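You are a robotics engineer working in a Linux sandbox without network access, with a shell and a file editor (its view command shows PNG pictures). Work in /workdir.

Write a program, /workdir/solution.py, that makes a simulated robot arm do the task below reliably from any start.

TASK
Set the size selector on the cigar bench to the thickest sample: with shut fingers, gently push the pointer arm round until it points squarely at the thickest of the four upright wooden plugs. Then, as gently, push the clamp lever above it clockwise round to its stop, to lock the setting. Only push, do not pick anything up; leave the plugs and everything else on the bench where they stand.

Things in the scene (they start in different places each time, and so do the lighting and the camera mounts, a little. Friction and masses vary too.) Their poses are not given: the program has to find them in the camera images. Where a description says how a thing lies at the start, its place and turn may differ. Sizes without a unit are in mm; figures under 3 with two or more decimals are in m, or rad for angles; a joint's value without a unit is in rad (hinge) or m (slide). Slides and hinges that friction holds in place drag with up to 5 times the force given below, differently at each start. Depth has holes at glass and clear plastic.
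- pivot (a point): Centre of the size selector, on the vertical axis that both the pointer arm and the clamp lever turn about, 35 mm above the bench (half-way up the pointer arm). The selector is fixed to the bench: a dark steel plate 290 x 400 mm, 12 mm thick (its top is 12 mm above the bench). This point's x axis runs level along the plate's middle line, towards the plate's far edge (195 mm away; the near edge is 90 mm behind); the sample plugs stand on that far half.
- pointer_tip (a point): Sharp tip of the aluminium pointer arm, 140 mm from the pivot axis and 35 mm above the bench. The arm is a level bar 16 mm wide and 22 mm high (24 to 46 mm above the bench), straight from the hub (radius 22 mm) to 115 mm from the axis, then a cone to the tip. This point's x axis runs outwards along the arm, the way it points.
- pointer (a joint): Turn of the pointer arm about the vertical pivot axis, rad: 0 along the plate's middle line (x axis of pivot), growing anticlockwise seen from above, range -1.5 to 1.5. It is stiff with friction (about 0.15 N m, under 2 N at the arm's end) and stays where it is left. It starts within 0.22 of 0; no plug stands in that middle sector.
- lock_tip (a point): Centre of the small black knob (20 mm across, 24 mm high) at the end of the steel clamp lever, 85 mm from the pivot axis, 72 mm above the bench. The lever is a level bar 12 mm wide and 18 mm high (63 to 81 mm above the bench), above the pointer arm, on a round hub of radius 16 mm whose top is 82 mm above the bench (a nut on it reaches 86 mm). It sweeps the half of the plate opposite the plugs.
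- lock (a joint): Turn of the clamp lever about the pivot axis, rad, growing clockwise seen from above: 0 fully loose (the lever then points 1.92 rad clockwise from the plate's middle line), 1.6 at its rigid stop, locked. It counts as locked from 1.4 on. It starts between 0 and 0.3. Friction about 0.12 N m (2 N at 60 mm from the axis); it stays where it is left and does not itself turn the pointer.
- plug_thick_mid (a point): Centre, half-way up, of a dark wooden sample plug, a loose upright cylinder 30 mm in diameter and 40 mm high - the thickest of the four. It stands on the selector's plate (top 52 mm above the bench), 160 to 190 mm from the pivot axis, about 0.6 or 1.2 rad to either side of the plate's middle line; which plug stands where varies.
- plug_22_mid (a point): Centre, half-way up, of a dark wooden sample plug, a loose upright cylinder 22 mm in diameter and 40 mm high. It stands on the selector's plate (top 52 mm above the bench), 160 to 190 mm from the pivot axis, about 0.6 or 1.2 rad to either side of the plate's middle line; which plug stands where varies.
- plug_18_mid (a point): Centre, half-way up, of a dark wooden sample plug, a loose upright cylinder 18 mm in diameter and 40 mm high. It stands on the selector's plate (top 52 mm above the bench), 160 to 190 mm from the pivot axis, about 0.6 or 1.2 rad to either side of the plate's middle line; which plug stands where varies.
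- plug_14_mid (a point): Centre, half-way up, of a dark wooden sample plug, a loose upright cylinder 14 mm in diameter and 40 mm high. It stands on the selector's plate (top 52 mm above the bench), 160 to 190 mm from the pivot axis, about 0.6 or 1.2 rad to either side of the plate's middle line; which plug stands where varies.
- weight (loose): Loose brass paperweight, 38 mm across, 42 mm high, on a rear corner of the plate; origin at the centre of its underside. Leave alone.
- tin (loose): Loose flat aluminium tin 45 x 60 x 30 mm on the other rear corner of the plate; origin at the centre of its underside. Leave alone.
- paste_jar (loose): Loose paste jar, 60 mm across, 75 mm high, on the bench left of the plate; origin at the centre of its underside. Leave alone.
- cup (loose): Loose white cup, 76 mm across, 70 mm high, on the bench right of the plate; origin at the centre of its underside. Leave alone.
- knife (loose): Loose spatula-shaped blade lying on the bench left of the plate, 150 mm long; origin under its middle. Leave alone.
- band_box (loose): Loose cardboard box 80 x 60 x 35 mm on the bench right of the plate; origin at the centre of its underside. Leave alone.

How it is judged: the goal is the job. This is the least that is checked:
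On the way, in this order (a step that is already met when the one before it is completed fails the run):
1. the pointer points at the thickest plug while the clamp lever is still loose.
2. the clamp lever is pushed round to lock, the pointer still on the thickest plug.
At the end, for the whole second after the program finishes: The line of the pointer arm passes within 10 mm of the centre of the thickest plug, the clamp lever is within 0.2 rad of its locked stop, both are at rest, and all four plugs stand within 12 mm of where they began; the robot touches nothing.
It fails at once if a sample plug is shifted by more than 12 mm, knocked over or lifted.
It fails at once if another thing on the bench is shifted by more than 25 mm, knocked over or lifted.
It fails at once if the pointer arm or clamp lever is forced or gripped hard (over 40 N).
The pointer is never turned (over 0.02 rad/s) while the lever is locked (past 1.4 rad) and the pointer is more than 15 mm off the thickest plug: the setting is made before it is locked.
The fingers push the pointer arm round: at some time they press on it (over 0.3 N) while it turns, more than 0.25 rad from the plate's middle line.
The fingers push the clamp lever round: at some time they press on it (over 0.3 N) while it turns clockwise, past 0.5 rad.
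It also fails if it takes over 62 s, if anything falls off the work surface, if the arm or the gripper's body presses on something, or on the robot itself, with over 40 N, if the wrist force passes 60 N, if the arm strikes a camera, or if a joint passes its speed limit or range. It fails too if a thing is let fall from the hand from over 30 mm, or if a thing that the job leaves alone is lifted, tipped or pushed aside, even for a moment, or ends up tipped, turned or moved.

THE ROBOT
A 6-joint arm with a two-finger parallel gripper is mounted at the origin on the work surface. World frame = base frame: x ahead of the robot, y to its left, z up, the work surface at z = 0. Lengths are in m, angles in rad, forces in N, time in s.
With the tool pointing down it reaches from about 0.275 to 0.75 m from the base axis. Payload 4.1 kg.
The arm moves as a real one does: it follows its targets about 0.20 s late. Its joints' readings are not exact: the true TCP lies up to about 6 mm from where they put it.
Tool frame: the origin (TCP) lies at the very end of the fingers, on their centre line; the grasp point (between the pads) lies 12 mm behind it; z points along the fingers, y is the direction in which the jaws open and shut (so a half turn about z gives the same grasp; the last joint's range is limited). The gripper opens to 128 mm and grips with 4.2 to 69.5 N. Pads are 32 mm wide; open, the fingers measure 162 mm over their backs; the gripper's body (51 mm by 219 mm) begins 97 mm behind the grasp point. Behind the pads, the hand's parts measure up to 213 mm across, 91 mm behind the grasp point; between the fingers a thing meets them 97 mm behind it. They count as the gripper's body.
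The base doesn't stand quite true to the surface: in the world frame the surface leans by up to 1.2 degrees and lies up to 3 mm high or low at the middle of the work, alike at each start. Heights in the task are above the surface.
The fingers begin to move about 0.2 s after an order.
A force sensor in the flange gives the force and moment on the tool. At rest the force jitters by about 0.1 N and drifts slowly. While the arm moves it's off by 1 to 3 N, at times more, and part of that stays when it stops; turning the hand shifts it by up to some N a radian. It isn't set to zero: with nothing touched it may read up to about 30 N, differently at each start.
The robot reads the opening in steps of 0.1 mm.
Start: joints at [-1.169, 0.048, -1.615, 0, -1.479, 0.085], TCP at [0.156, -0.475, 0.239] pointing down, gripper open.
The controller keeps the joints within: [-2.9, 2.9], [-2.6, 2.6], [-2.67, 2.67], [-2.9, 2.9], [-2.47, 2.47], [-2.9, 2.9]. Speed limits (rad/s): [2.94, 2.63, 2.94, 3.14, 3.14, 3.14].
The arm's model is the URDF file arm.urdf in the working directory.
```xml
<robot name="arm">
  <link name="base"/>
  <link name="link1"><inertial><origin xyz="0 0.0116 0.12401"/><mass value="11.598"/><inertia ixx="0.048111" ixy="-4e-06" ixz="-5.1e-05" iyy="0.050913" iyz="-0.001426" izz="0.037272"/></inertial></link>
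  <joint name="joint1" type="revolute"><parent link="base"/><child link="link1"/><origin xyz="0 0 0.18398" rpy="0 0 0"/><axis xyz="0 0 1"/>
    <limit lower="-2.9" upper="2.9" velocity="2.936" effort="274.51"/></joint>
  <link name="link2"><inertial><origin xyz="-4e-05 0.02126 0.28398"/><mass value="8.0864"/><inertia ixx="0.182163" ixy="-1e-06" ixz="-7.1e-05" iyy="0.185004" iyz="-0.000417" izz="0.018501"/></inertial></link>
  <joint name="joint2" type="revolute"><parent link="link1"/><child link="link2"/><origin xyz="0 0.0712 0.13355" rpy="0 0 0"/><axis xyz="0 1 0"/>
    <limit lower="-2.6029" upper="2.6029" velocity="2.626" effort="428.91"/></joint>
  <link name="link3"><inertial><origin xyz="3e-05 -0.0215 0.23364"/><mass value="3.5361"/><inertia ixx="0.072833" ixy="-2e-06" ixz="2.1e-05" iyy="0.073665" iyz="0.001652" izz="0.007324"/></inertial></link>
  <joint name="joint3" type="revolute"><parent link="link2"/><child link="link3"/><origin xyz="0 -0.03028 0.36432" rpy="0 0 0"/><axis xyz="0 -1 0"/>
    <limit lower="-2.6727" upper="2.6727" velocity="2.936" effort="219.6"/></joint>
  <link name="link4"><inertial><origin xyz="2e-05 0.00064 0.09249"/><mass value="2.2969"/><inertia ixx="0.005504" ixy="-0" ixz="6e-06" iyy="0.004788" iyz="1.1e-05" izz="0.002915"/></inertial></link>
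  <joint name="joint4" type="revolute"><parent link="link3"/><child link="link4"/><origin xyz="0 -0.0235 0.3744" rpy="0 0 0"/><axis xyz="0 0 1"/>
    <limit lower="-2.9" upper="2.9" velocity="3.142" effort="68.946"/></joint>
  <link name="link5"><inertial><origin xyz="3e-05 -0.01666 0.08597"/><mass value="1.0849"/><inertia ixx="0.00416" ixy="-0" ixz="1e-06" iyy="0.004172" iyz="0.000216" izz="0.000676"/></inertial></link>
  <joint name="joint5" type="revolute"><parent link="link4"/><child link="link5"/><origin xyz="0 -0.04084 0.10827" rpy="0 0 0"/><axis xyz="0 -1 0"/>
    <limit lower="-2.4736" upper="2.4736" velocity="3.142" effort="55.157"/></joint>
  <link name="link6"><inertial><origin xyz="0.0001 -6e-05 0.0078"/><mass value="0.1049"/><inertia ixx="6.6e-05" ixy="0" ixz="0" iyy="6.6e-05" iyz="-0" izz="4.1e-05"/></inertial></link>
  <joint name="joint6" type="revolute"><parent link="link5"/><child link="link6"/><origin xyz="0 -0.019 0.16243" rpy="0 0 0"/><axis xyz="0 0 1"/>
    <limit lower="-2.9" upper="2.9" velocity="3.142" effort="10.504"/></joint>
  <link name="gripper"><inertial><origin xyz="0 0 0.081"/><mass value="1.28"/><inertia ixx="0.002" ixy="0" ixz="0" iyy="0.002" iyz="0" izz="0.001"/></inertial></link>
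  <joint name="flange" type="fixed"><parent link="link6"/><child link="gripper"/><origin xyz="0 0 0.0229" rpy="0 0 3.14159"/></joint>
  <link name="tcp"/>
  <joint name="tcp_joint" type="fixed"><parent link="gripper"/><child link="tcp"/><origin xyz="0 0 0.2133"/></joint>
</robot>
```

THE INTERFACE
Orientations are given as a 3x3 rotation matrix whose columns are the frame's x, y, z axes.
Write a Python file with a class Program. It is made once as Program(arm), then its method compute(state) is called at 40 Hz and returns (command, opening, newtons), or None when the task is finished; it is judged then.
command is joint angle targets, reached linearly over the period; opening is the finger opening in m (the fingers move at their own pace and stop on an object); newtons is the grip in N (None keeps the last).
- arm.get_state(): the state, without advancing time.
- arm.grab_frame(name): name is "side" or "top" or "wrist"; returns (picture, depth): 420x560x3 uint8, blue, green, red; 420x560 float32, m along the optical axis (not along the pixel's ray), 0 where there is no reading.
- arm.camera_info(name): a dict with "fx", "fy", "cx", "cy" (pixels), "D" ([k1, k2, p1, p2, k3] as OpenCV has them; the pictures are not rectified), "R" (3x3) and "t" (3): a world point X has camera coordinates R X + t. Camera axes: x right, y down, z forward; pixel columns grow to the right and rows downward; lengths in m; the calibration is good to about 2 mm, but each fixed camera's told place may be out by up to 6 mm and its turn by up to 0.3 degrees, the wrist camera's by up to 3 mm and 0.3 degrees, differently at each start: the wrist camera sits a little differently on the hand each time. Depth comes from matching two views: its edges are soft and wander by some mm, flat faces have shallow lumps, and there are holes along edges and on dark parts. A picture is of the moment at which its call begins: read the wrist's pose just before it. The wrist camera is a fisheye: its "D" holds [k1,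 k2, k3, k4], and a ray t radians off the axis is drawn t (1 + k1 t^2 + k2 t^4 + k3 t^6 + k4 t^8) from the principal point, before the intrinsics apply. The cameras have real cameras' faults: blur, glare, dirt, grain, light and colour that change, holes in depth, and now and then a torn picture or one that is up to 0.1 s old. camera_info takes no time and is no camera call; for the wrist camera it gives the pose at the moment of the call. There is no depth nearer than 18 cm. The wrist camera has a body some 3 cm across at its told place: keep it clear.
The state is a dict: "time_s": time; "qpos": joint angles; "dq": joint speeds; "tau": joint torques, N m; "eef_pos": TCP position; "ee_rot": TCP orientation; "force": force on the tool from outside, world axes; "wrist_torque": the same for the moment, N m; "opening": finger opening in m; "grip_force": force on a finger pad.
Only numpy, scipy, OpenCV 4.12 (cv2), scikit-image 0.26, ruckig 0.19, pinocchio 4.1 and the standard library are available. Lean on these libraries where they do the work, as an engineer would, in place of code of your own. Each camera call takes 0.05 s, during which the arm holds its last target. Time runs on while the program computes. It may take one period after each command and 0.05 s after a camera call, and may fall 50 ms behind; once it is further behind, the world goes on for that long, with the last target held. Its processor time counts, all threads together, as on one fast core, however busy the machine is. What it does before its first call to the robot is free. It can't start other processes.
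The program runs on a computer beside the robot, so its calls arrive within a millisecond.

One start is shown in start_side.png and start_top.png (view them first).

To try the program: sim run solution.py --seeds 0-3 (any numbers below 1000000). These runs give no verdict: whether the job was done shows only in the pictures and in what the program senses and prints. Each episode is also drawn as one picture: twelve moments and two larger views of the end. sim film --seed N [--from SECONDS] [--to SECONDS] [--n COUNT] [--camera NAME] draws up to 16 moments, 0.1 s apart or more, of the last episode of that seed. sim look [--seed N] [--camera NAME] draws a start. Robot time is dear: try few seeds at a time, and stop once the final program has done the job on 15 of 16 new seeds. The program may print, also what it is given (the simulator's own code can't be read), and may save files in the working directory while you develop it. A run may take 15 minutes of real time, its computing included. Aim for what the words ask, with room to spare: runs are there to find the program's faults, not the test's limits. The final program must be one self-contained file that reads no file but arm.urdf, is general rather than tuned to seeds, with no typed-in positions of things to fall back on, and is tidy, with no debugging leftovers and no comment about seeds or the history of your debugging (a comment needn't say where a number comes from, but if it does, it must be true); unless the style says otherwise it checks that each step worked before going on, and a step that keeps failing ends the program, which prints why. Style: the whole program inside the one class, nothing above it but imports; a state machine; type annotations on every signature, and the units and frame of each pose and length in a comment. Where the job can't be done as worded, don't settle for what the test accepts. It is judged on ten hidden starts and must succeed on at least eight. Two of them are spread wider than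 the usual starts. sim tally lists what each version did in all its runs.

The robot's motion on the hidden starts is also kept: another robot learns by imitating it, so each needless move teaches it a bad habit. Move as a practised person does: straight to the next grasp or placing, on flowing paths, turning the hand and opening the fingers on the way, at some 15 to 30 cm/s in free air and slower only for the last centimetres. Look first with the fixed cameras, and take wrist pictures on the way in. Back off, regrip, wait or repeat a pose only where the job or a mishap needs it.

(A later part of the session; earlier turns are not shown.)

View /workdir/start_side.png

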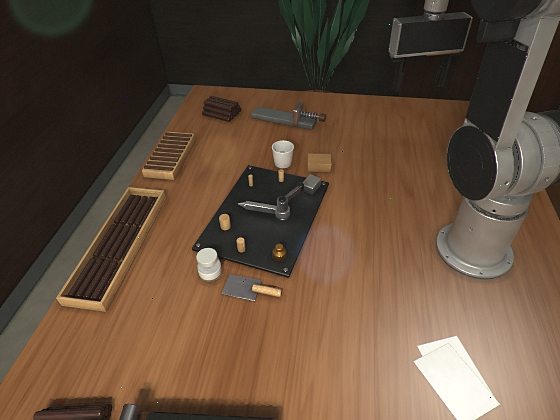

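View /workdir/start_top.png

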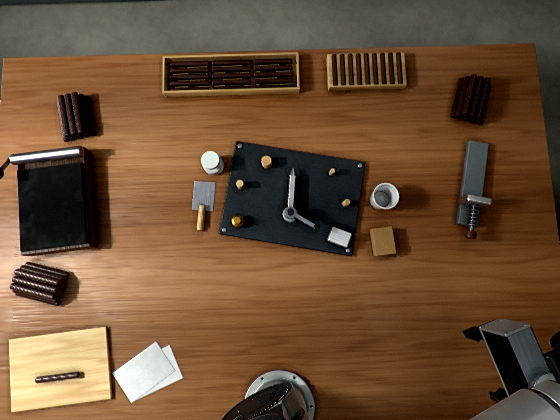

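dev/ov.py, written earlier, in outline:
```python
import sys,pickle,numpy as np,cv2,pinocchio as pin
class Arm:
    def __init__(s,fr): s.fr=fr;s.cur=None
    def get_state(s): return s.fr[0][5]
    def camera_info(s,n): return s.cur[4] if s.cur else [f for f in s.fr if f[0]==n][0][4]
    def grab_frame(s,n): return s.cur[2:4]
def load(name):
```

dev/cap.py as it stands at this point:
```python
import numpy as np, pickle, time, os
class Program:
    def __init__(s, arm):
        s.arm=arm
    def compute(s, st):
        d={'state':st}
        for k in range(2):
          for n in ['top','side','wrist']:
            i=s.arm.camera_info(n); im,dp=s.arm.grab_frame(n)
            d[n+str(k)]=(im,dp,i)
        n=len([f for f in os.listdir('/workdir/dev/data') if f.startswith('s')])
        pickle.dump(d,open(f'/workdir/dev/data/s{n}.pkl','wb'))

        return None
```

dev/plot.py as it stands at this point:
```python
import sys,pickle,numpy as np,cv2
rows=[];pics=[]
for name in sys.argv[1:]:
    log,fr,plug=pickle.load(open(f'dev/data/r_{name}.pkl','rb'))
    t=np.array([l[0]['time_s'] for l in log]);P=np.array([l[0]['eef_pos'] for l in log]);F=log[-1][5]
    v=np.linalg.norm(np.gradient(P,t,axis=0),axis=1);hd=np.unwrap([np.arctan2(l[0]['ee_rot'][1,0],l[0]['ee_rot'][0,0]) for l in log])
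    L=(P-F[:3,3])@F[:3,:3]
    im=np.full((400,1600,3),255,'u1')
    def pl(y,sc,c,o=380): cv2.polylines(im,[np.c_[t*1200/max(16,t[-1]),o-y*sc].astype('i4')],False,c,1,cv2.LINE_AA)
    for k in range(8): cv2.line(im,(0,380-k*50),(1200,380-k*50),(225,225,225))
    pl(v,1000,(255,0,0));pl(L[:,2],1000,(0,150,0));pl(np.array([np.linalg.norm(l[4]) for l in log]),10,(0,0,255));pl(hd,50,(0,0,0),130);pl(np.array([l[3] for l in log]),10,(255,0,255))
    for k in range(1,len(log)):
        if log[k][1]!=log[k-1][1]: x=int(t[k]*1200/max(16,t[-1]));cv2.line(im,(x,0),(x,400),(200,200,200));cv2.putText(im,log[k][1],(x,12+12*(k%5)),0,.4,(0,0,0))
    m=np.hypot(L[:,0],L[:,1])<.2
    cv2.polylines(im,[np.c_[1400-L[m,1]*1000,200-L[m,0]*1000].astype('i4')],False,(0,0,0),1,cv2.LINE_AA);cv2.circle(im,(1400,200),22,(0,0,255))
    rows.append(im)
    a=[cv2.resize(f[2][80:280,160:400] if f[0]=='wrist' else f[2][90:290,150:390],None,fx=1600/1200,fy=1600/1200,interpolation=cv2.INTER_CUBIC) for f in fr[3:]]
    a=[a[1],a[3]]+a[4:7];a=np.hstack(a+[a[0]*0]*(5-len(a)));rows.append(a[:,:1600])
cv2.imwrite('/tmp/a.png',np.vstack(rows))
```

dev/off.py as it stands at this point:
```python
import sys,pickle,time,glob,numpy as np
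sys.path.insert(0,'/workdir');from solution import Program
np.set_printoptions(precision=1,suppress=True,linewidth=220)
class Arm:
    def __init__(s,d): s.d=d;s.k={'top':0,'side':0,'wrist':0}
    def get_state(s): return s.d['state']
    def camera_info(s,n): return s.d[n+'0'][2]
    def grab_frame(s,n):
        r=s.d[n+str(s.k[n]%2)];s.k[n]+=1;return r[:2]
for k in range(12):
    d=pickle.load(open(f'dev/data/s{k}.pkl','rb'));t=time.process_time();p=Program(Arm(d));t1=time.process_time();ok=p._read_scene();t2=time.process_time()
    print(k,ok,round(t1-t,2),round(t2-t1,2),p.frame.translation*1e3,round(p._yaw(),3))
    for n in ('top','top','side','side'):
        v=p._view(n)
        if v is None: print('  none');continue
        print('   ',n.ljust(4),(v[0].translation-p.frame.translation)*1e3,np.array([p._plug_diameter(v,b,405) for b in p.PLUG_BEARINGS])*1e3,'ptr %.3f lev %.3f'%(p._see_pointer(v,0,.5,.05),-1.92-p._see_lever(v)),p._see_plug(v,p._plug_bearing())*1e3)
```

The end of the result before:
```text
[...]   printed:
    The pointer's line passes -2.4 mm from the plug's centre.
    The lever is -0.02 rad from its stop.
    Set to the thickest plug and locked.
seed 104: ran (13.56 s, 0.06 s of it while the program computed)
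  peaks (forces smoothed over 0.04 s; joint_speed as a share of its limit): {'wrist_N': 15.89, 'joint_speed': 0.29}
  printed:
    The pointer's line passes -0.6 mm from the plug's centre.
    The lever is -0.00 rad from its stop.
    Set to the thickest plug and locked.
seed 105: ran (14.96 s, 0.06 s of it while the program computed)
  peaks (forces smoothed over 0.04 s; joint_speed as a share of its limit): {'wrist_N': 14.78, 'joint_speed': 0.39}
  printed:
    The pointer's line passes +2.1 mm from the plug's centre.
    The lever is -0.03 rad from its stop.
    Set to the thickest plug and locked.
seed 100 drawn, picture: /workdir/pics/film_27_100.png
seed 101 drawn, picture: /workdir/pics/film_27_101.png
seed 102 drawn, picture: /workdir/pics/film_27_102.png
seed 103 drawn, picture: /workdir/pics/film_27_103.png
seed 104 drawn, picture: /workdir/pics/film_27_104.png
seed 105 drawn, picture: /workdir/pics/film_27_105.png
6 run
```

```bash
cd /workdir; cat > dev/sheet.py <<'E'
import sys,glob,cv2,numpy as np
T=[]
for k in sys.argv[1:]:
    im=cv2.imread(sorted(glob.glob(f'pics/film_*_{k}.png'))[-1])
    z=lambda a:cv2.resize(a,(330,300),interpolation=cv2.INTER_CUBIC)
    t=np.hstack([z(im[65:185,80:212]),z(im[515:635,980:1112]),z(im[790:990,760:1060]) if 0 else cv2.resize(im[790:990,730:1080],(525,300),interpolation=cv2.INTER_CUBIC)])
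    cv2.putText(t,k,(5,20),0,.7,(0,255,255),2);T.append(t)
cv2.imwrite('/tmp/a.png',np.vstack([np.hstack(T[i:i+2]) for i in range(0,len(T),2)]))
E
python dev/sheet.py 100 101 102 103 104 105
```

View /tmp/a.png

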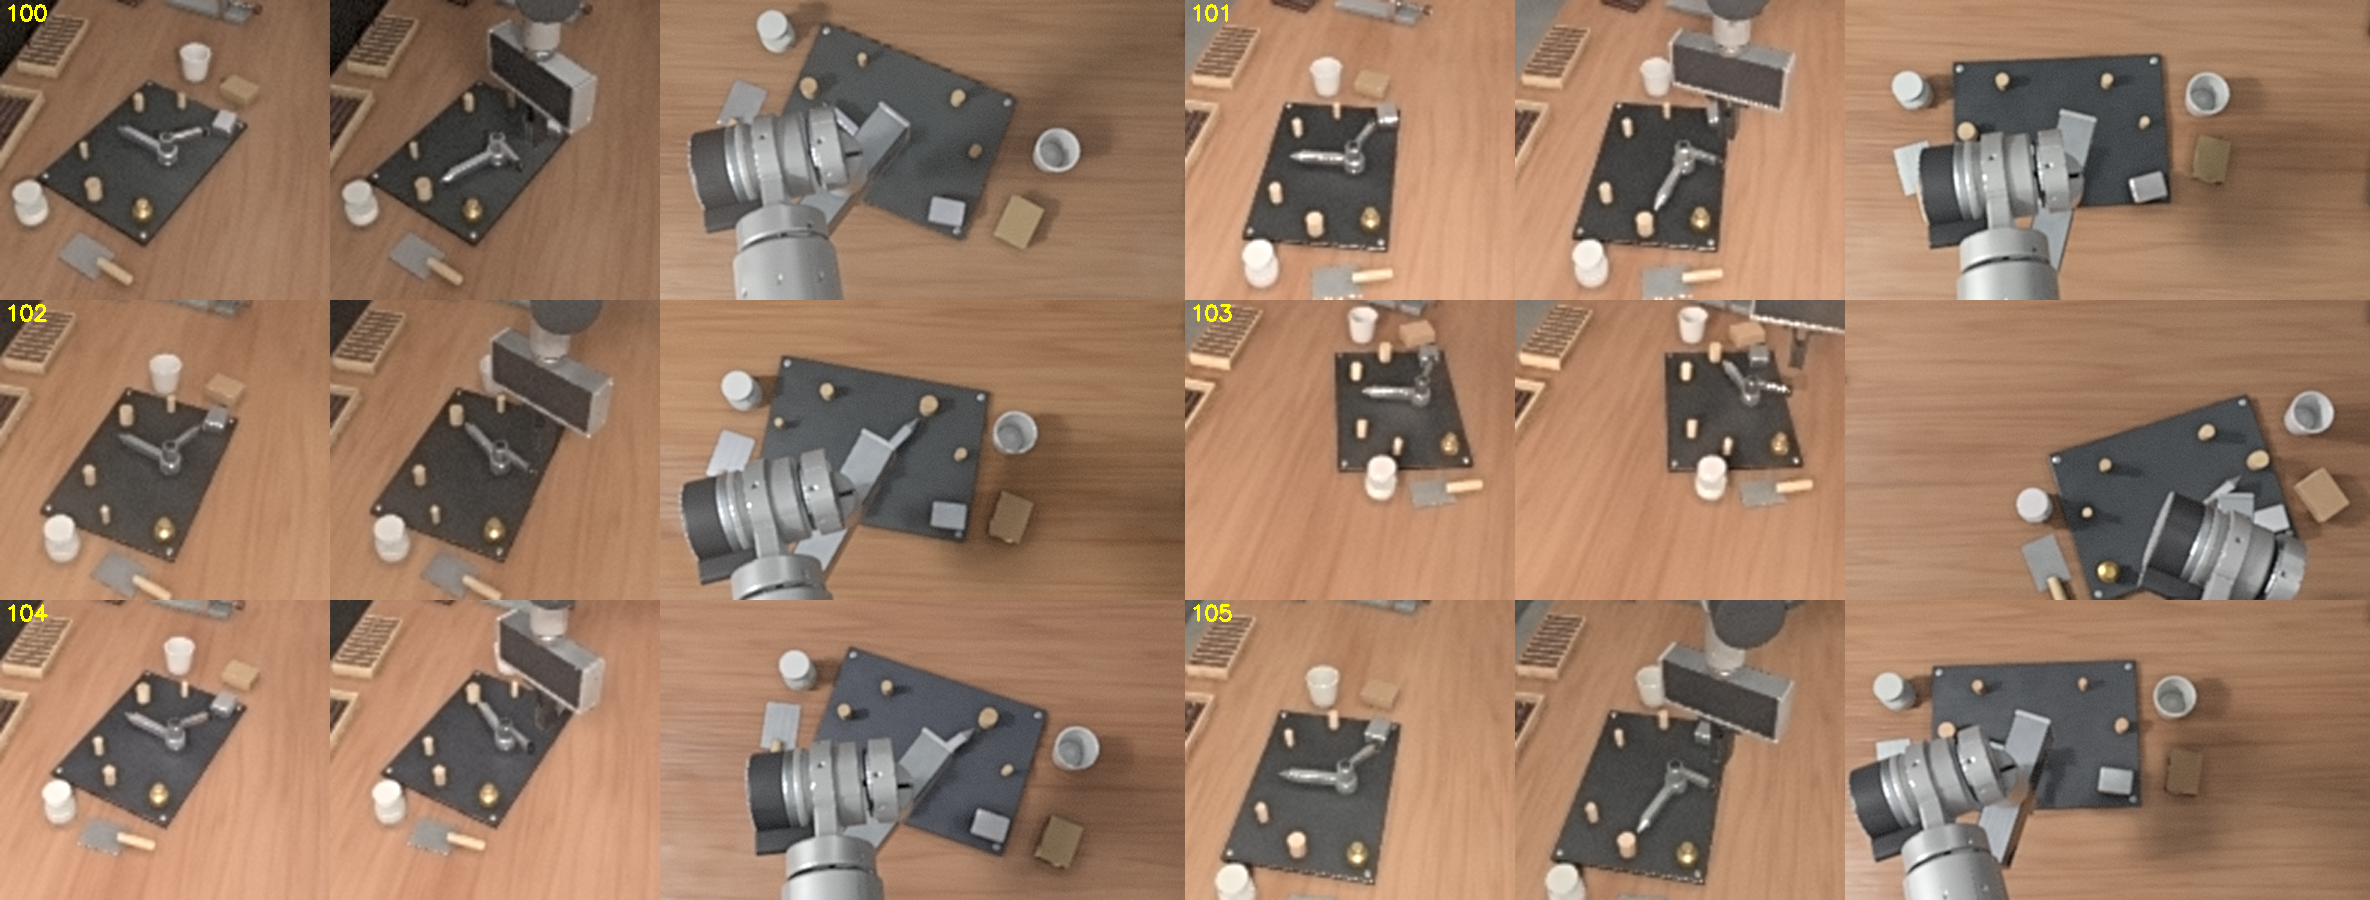

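```bash
cd /workdir; cat > dev/os.py <<'E'
import sys,glob;sys.path.insert(0,'dev')
from ov import *
for fn in sorted(glob.glob('dev/data/r_*')):
    log,fr,a,p=load(fn[11:-4])
    k=[i for i,l in enumerate(log) if l[1]=='_transfer'][0];log=log[:k+12]
    F=log[-1][5];p.frame=pin.SE3(F);s=np.sign(p._plug_bearing())
    ang=lambda P:np.arctan2(P[1]-F[1,3],P[0]-F[0,3])
    t=np.array([l[0]['time_s'] for l in log]);m=np.array([ang(l[0]['eef_pos']) for l in log]);c=np.array([l[2][3] for l in log])
    k0=[i for i,l in enumerate(log) if l[1]=='_aim_pointer'][0]
    chk=[f for f in fr if f[1]=='_transfer'][0];a.cur=chk;v=p._view('wrist');th=p._see_pointer(v,0,1.5,.09);th2=p._see_pointer(v,0,1.5,.114);pl=p._see_plug(v,p._plug_bearing())
    tp=[]
    for f in fr[:3]:
        if f[0]=='top': a.cur=f;q=p._see_plug(p._view('top'),p._plug_bearing());tp.append(np.arctan2(q[1],q[0]))
    o=[]
    for f in [f for f in fr if f[1]=='_aim_pointer'][:2]:
        a.cur=f;x=p._see_pointer(p._view('wrist'),p._plug_bearing(),.3,.114)
        o.append('ptr %.3f eef %.3f cmd %.3f'%(s*(th-x),(s*m[k0:]).max()-s*ang(f[5]['eef_pos']),(s*c[k0:]).max()-s*np.interp(f[5]['time_s']-.2,t,c)))
    print(fn[11:-4],s,o,'cone-bar %.3f'%(s*(th2-th)),'top-wrist plug %.3f'%(s*(np.mean(tp)-np.arctan2(pl[1],pl[0]))))
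E
python dev/os.py
```

```text
463_168 -1.0 ['ptr 0.160 eef 0.155 cmd 0.206', 'ptr 0.138 eef 0.136 cmd 0.186'] cone-bar -0.001 top-wrist plug 0.003
480_-61 -1.0 ['ptr 0.151 eef 0.153 cmd 0.308', 'ptr 0.128 eef 0.131 cmd 0.288'] cone-bar -0.004 top-wrist plug 0.008
485_-153 -1.0 ['ptr 0.129 eef 0.127 cmd 0.276', 'ptr 0.107 eef 0.107 cmd 0.256'] cone-bar -0.004 top-wrist plug 0.002
527_-151 1.0 ['ptr 0.036 eef 0.048 cmd 0.039', 'ptr 0.020 eef 0.029 cmd 0.019'] cone-bar -0.003 top-wrist plug 0.015
534_169 1.0 ['ptr 0.171 eef 0.174 cmd 0.172', 'ptr 0.151 eef 0.154 cmd 0.152'] cone-bar -0.003 top-wrist plug 0.007
543_61 -1.0 ['ptr 0.232 eef 0.237 cmd 0.306', 'ptr 0.215 eef 0.219 cmd 0.286'] cone-bar -0.003 top-wrist plug 0.001
```

```bash
cd /workdir; sim run solution.py --seeds 106-110 | grep -v drawn;  sim run solution.py --seeds 111-115 | grep -v drawn; python dev/sheet.py 106 107 108 109 110 111 112 113 114 115
```

View /tmp/a.png

```text
seed 106: ran (14.69 s, 0.12 s of it while the program computed)
  peaks (forces smoothed over 0.04 s; joint_speed as a share of its limit): {'wrist_N': 13.32, 'joint_speed': 0.53}
  printed:
    The pointer's line passes +2.5 mm from the plug's centre.
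    The lever is -0.01 rad from its stop.
    Set to the thickest plug and locked.
seed 107: ran (14.13 s, 0.06 s of it while the program computed)
  peaks (forces smoothed over 0.04 s; joint_speed as a share of its limit): {'wrist_N': 15.69, 'joint_speed': 0.34}
  printed:
    The pointer's line passes +2.8 mm from the plug's centre.
    The lever is +0.01 rad from its stop.
    Set to the thickest plug and locked.
seed 108: ran (14.38 s, 0.06 s of it while the program computed)
  peaks (forces smoothed over 0.04 s; joint_speed as a share of its limit): {'wrist_N': 17.28, 'joint_speed': 0.5}
  printed:
    The pointer's line passes -5.6 mm from the plug's centre.
    The lever is +0.00 rad from its stop.
    Set to the thickest plug and locked.
seed 109: ran (13.68 s, 0.06 s of it while the program computed)
  peaks (forces smoothed over 0.04 s; joint_speed as a share of its limit): {'wrist_N': 15.33, 'joint_speed': 0.29}
  printed:
    The pointer's line passes -1.4 mm from the plug's centre.
    The lever is +0.02 rad from its stop.
    Set to the thickest plug and locked.
seed 110: ran (13.11 s, 0.06 s of it while the program computed)
  peaks (forces smoothed over 0.04 s; joint_speed as a share of its limit): {'wrist_N': 15.18, 'joint_speed': 0.29}
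  printed:
    The pointer's line passes +2.5 mm from the plug's centre.
    The lever is -0.03 rad from its stop.
    Set to the thickest plug and locked.
5 run
seed 111: ran (12.96 s, 0.06 s of it while the program computed)
  peaks (forces smoothed over 0.04 s; joint_speed as a share of its limit): {'wrist_N': 11.96, 'joint_speed': 0.28}
  printed:
    The pointer's line passes +1.7 mm from the plug's centre.
    The lever is -0.01 rad from its stop.
    Set to the thickest plug and locked.
seed 112: ran (14.77 s, 0.1 s of it while the program computed)
  peaks (forces smoothed over 0.04 s; joint_speed as a share of its limit): {'wrist_N': 16.11, 'joint_speed': 0.28}
  printed:
    The pointer's line passes -1.9 mm from the plug's centre.
    The lever is -0.01 rad from its stop.
    Set to the thickest plug and locked.
seed 113: ran (13.89 s, 0.12 s of it while the program computed)
  peaks (forces smoothed over 0.04 s; joint_speed as a share of its limit): {'wrist_N': 15.11, 'joint_speed': 0.53}
  printed:
    The pointer's line passes -0.4 mm from the plug's centre.
    The lever is +0.03 rad from its stop.
    Set to the thickest plug and locked.
seed 114: ran (12.5 s, 0.07 s of it while the program computed)
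  peaks (forces smoothed over 0.04 s; joint_speed as a share of its limit): {'wrist_N': 12.84, 'joint_speed': 0.28}
  printed:
    The pointer's line passes -4.4 mm from the plug's centre.
    The lever is -0.04 rad from its stop.
    Set to the thickest plug and locked.
seed 115: ran (13.72 s, 0.05 s of it while the program computed)
  peaks (forces smoothed over 0.04 s; joint_speed as a share of its limit): {'wrist_N': 15.43, 'joint_speed': 0.28}
  printed:
    The pointer's line passes -1.5 mm from the plug's centre.
    The lever is -0.01 rad from its stop.
    Set to the thickest plug and locked.
5 run
```

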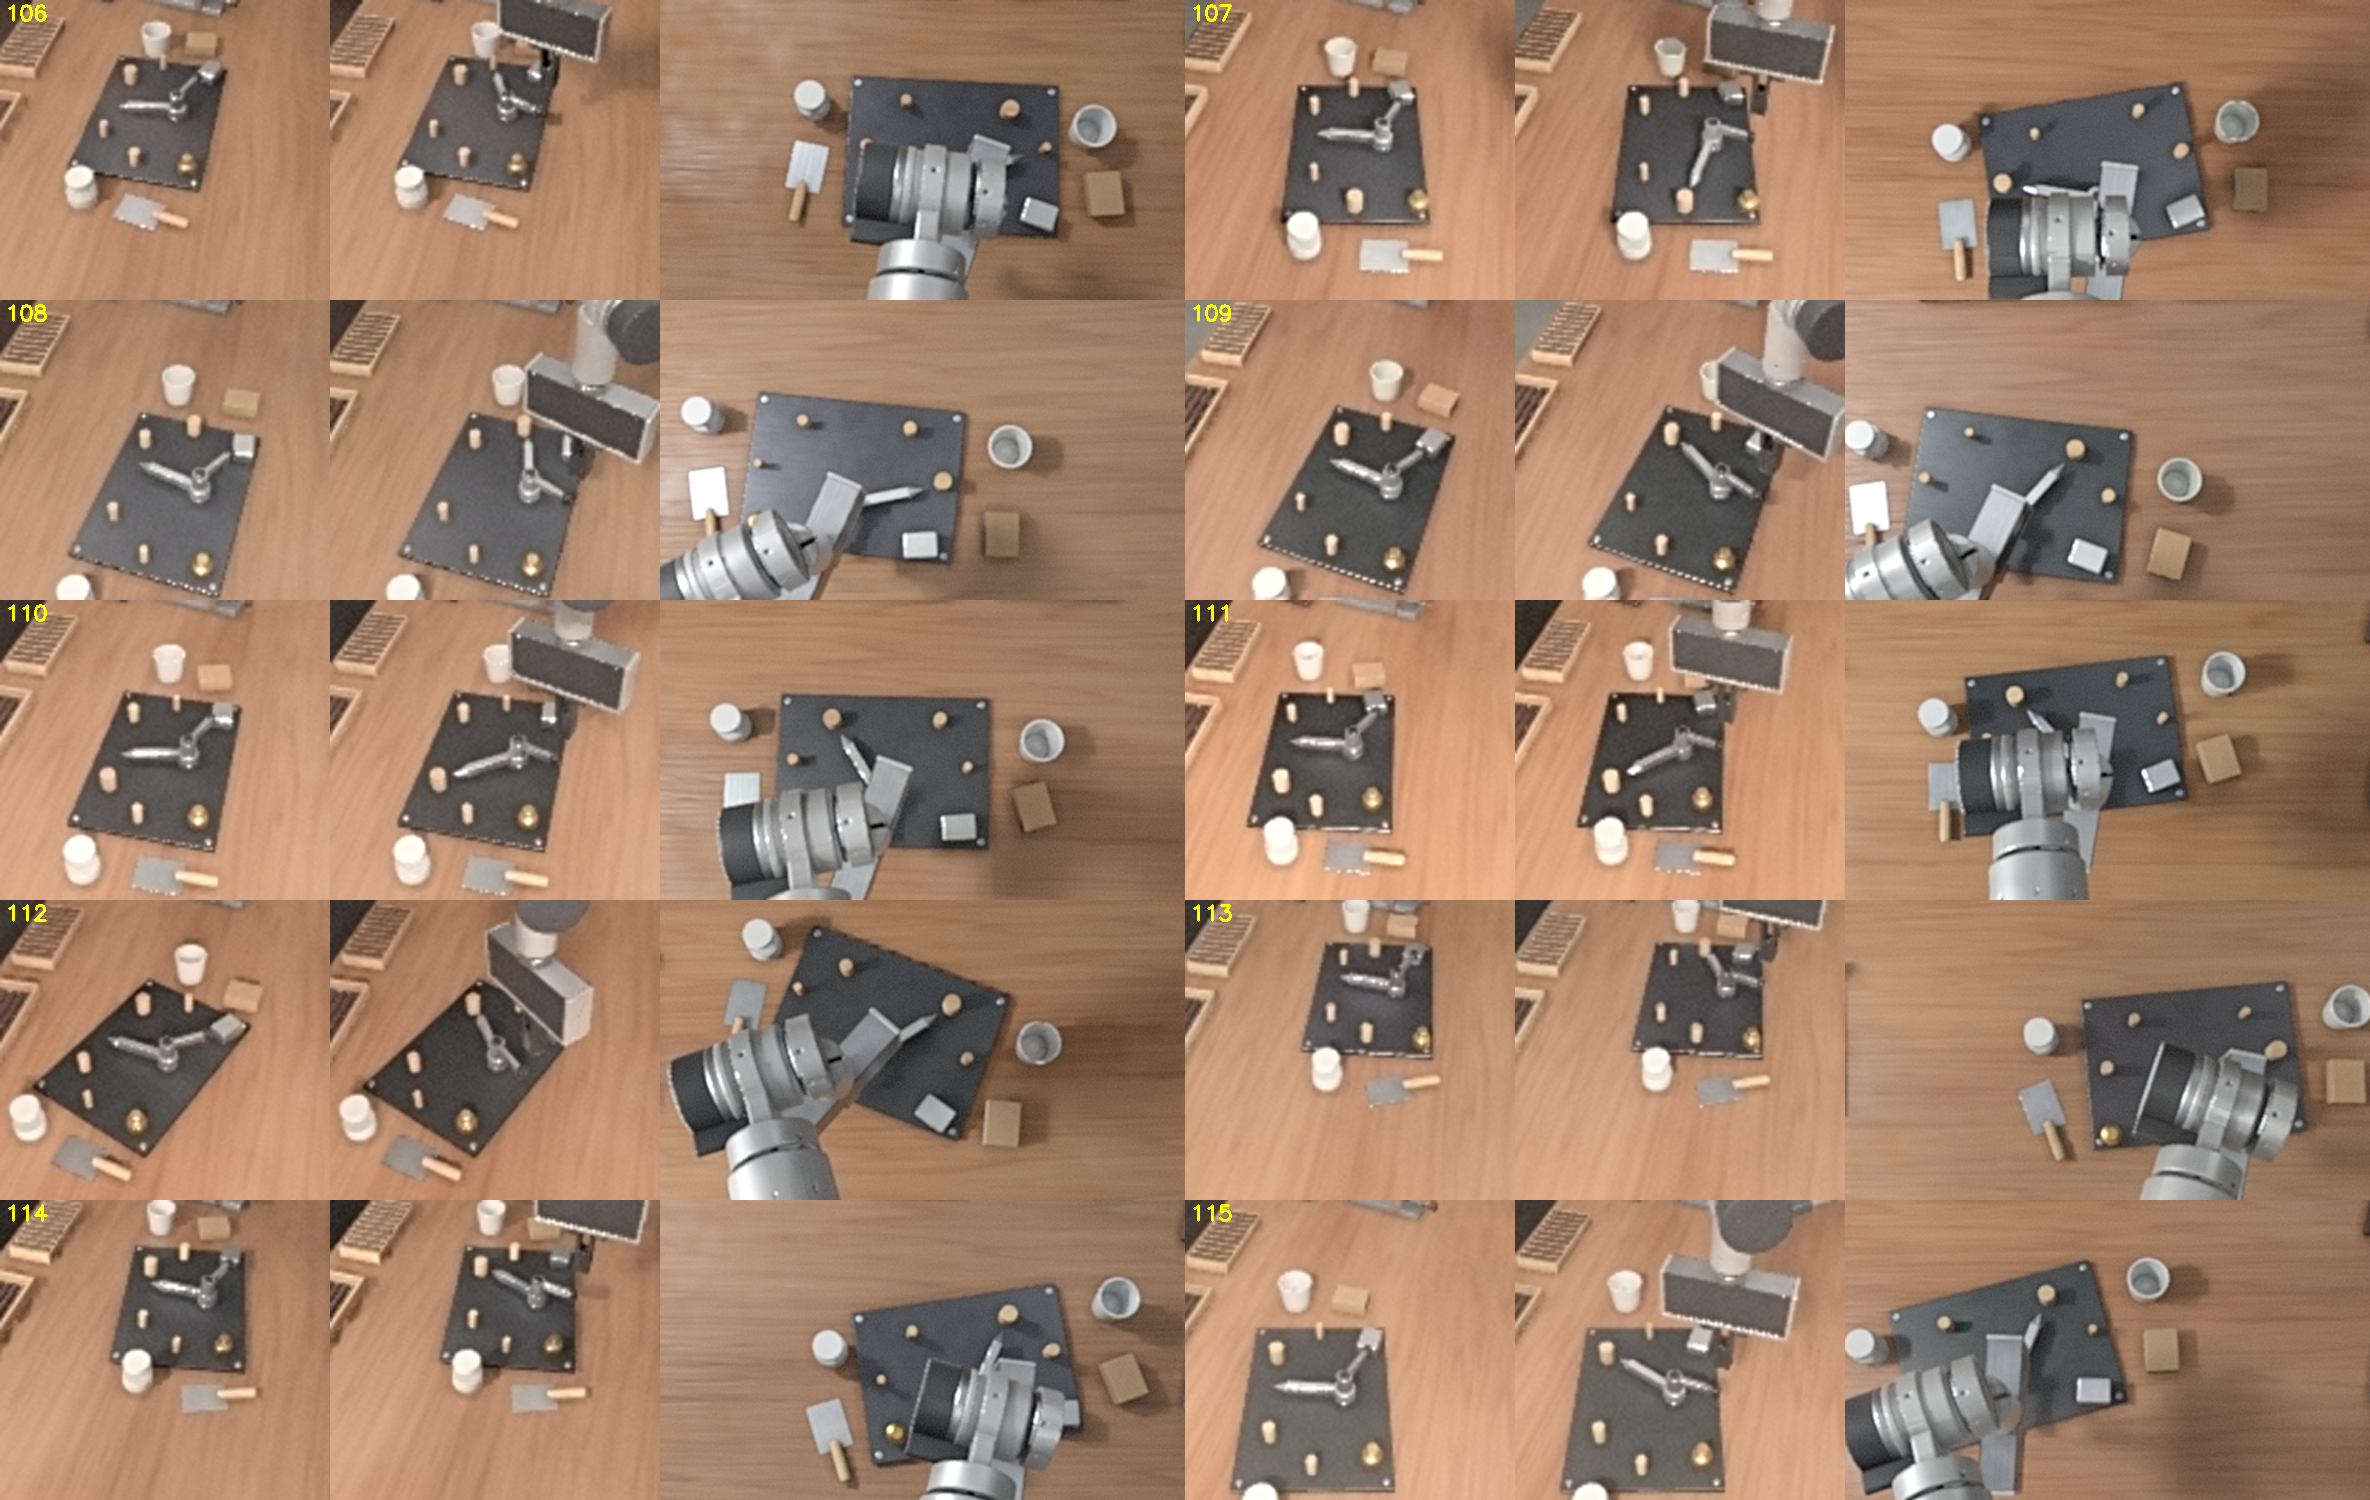

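```bash
cd /workdir; sim run dev/cap.py --seeds 106 | grep seed; sim run dev/cap.py --seeds 108 | grep seed; ls dev/data; cat > dev/d.py <<'E'
import re
src=open('dev/off.py').read().split('for k in range(12)')[0];exec(src)
import cv2
d=pickle.load(open('dev/data/s12.pkl','rb'));p=Program(Arm(d));print(p._read_scene(),p.plug);out=[]
for n in('top','top','side','side'):
    v=p._view(n);print(n,np.array([p._plug_diameter(v,b,405) for b in p.PLUG_BEARINGS])*1e3)
    im=np.zeros((500,500,3),'u1');P=v[1];P=P[P[:,2]>.02]
    def dr(Q,c):
        for q,z in zip(p._project(Q,v[2],.037),Q[:,2]): cv2.circle(im,(int(250-q[1]*1000),int(300-q[0]*1000)),1,c or (int(z*2500),)*3,-1)
    dr(P,None)
    for b in p.PLUG_BEARINGS: dr(p._plug_points(v,b),(0,0,255))
    out.append(im)
cv2.imwrite('/tmp/a.png',np.hstack(out))
E
python dev/d.py
```

View /tmp/a.png

```text
seed 106: ran (1.6 s)
seed 108: ran (1.6 s)
exp.pkl
r_463_168.pkl
r_480_-61.pkl
r_485_-153.pkl
r_527_-151.pkl
r_534_169.pkl
r_543_61.pkl
s0.pkl
s1.pkl
s10.pkl
s11.pkl
s12.pkl
s13.pkl
s2.pkl
s3.pkl
s4.pkl
s5.pkl
s6.pkl
s7.pkl
s8.pkl
s9.pkl
True [ 0.1 -0.1]
top [13.4 28.  15.3 22.2]
top [14.5 29.6 19.1 22.2]
side [34.6 26.6 18.2 19.4]
side [28.7 28.2 16.7 20.3]
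```

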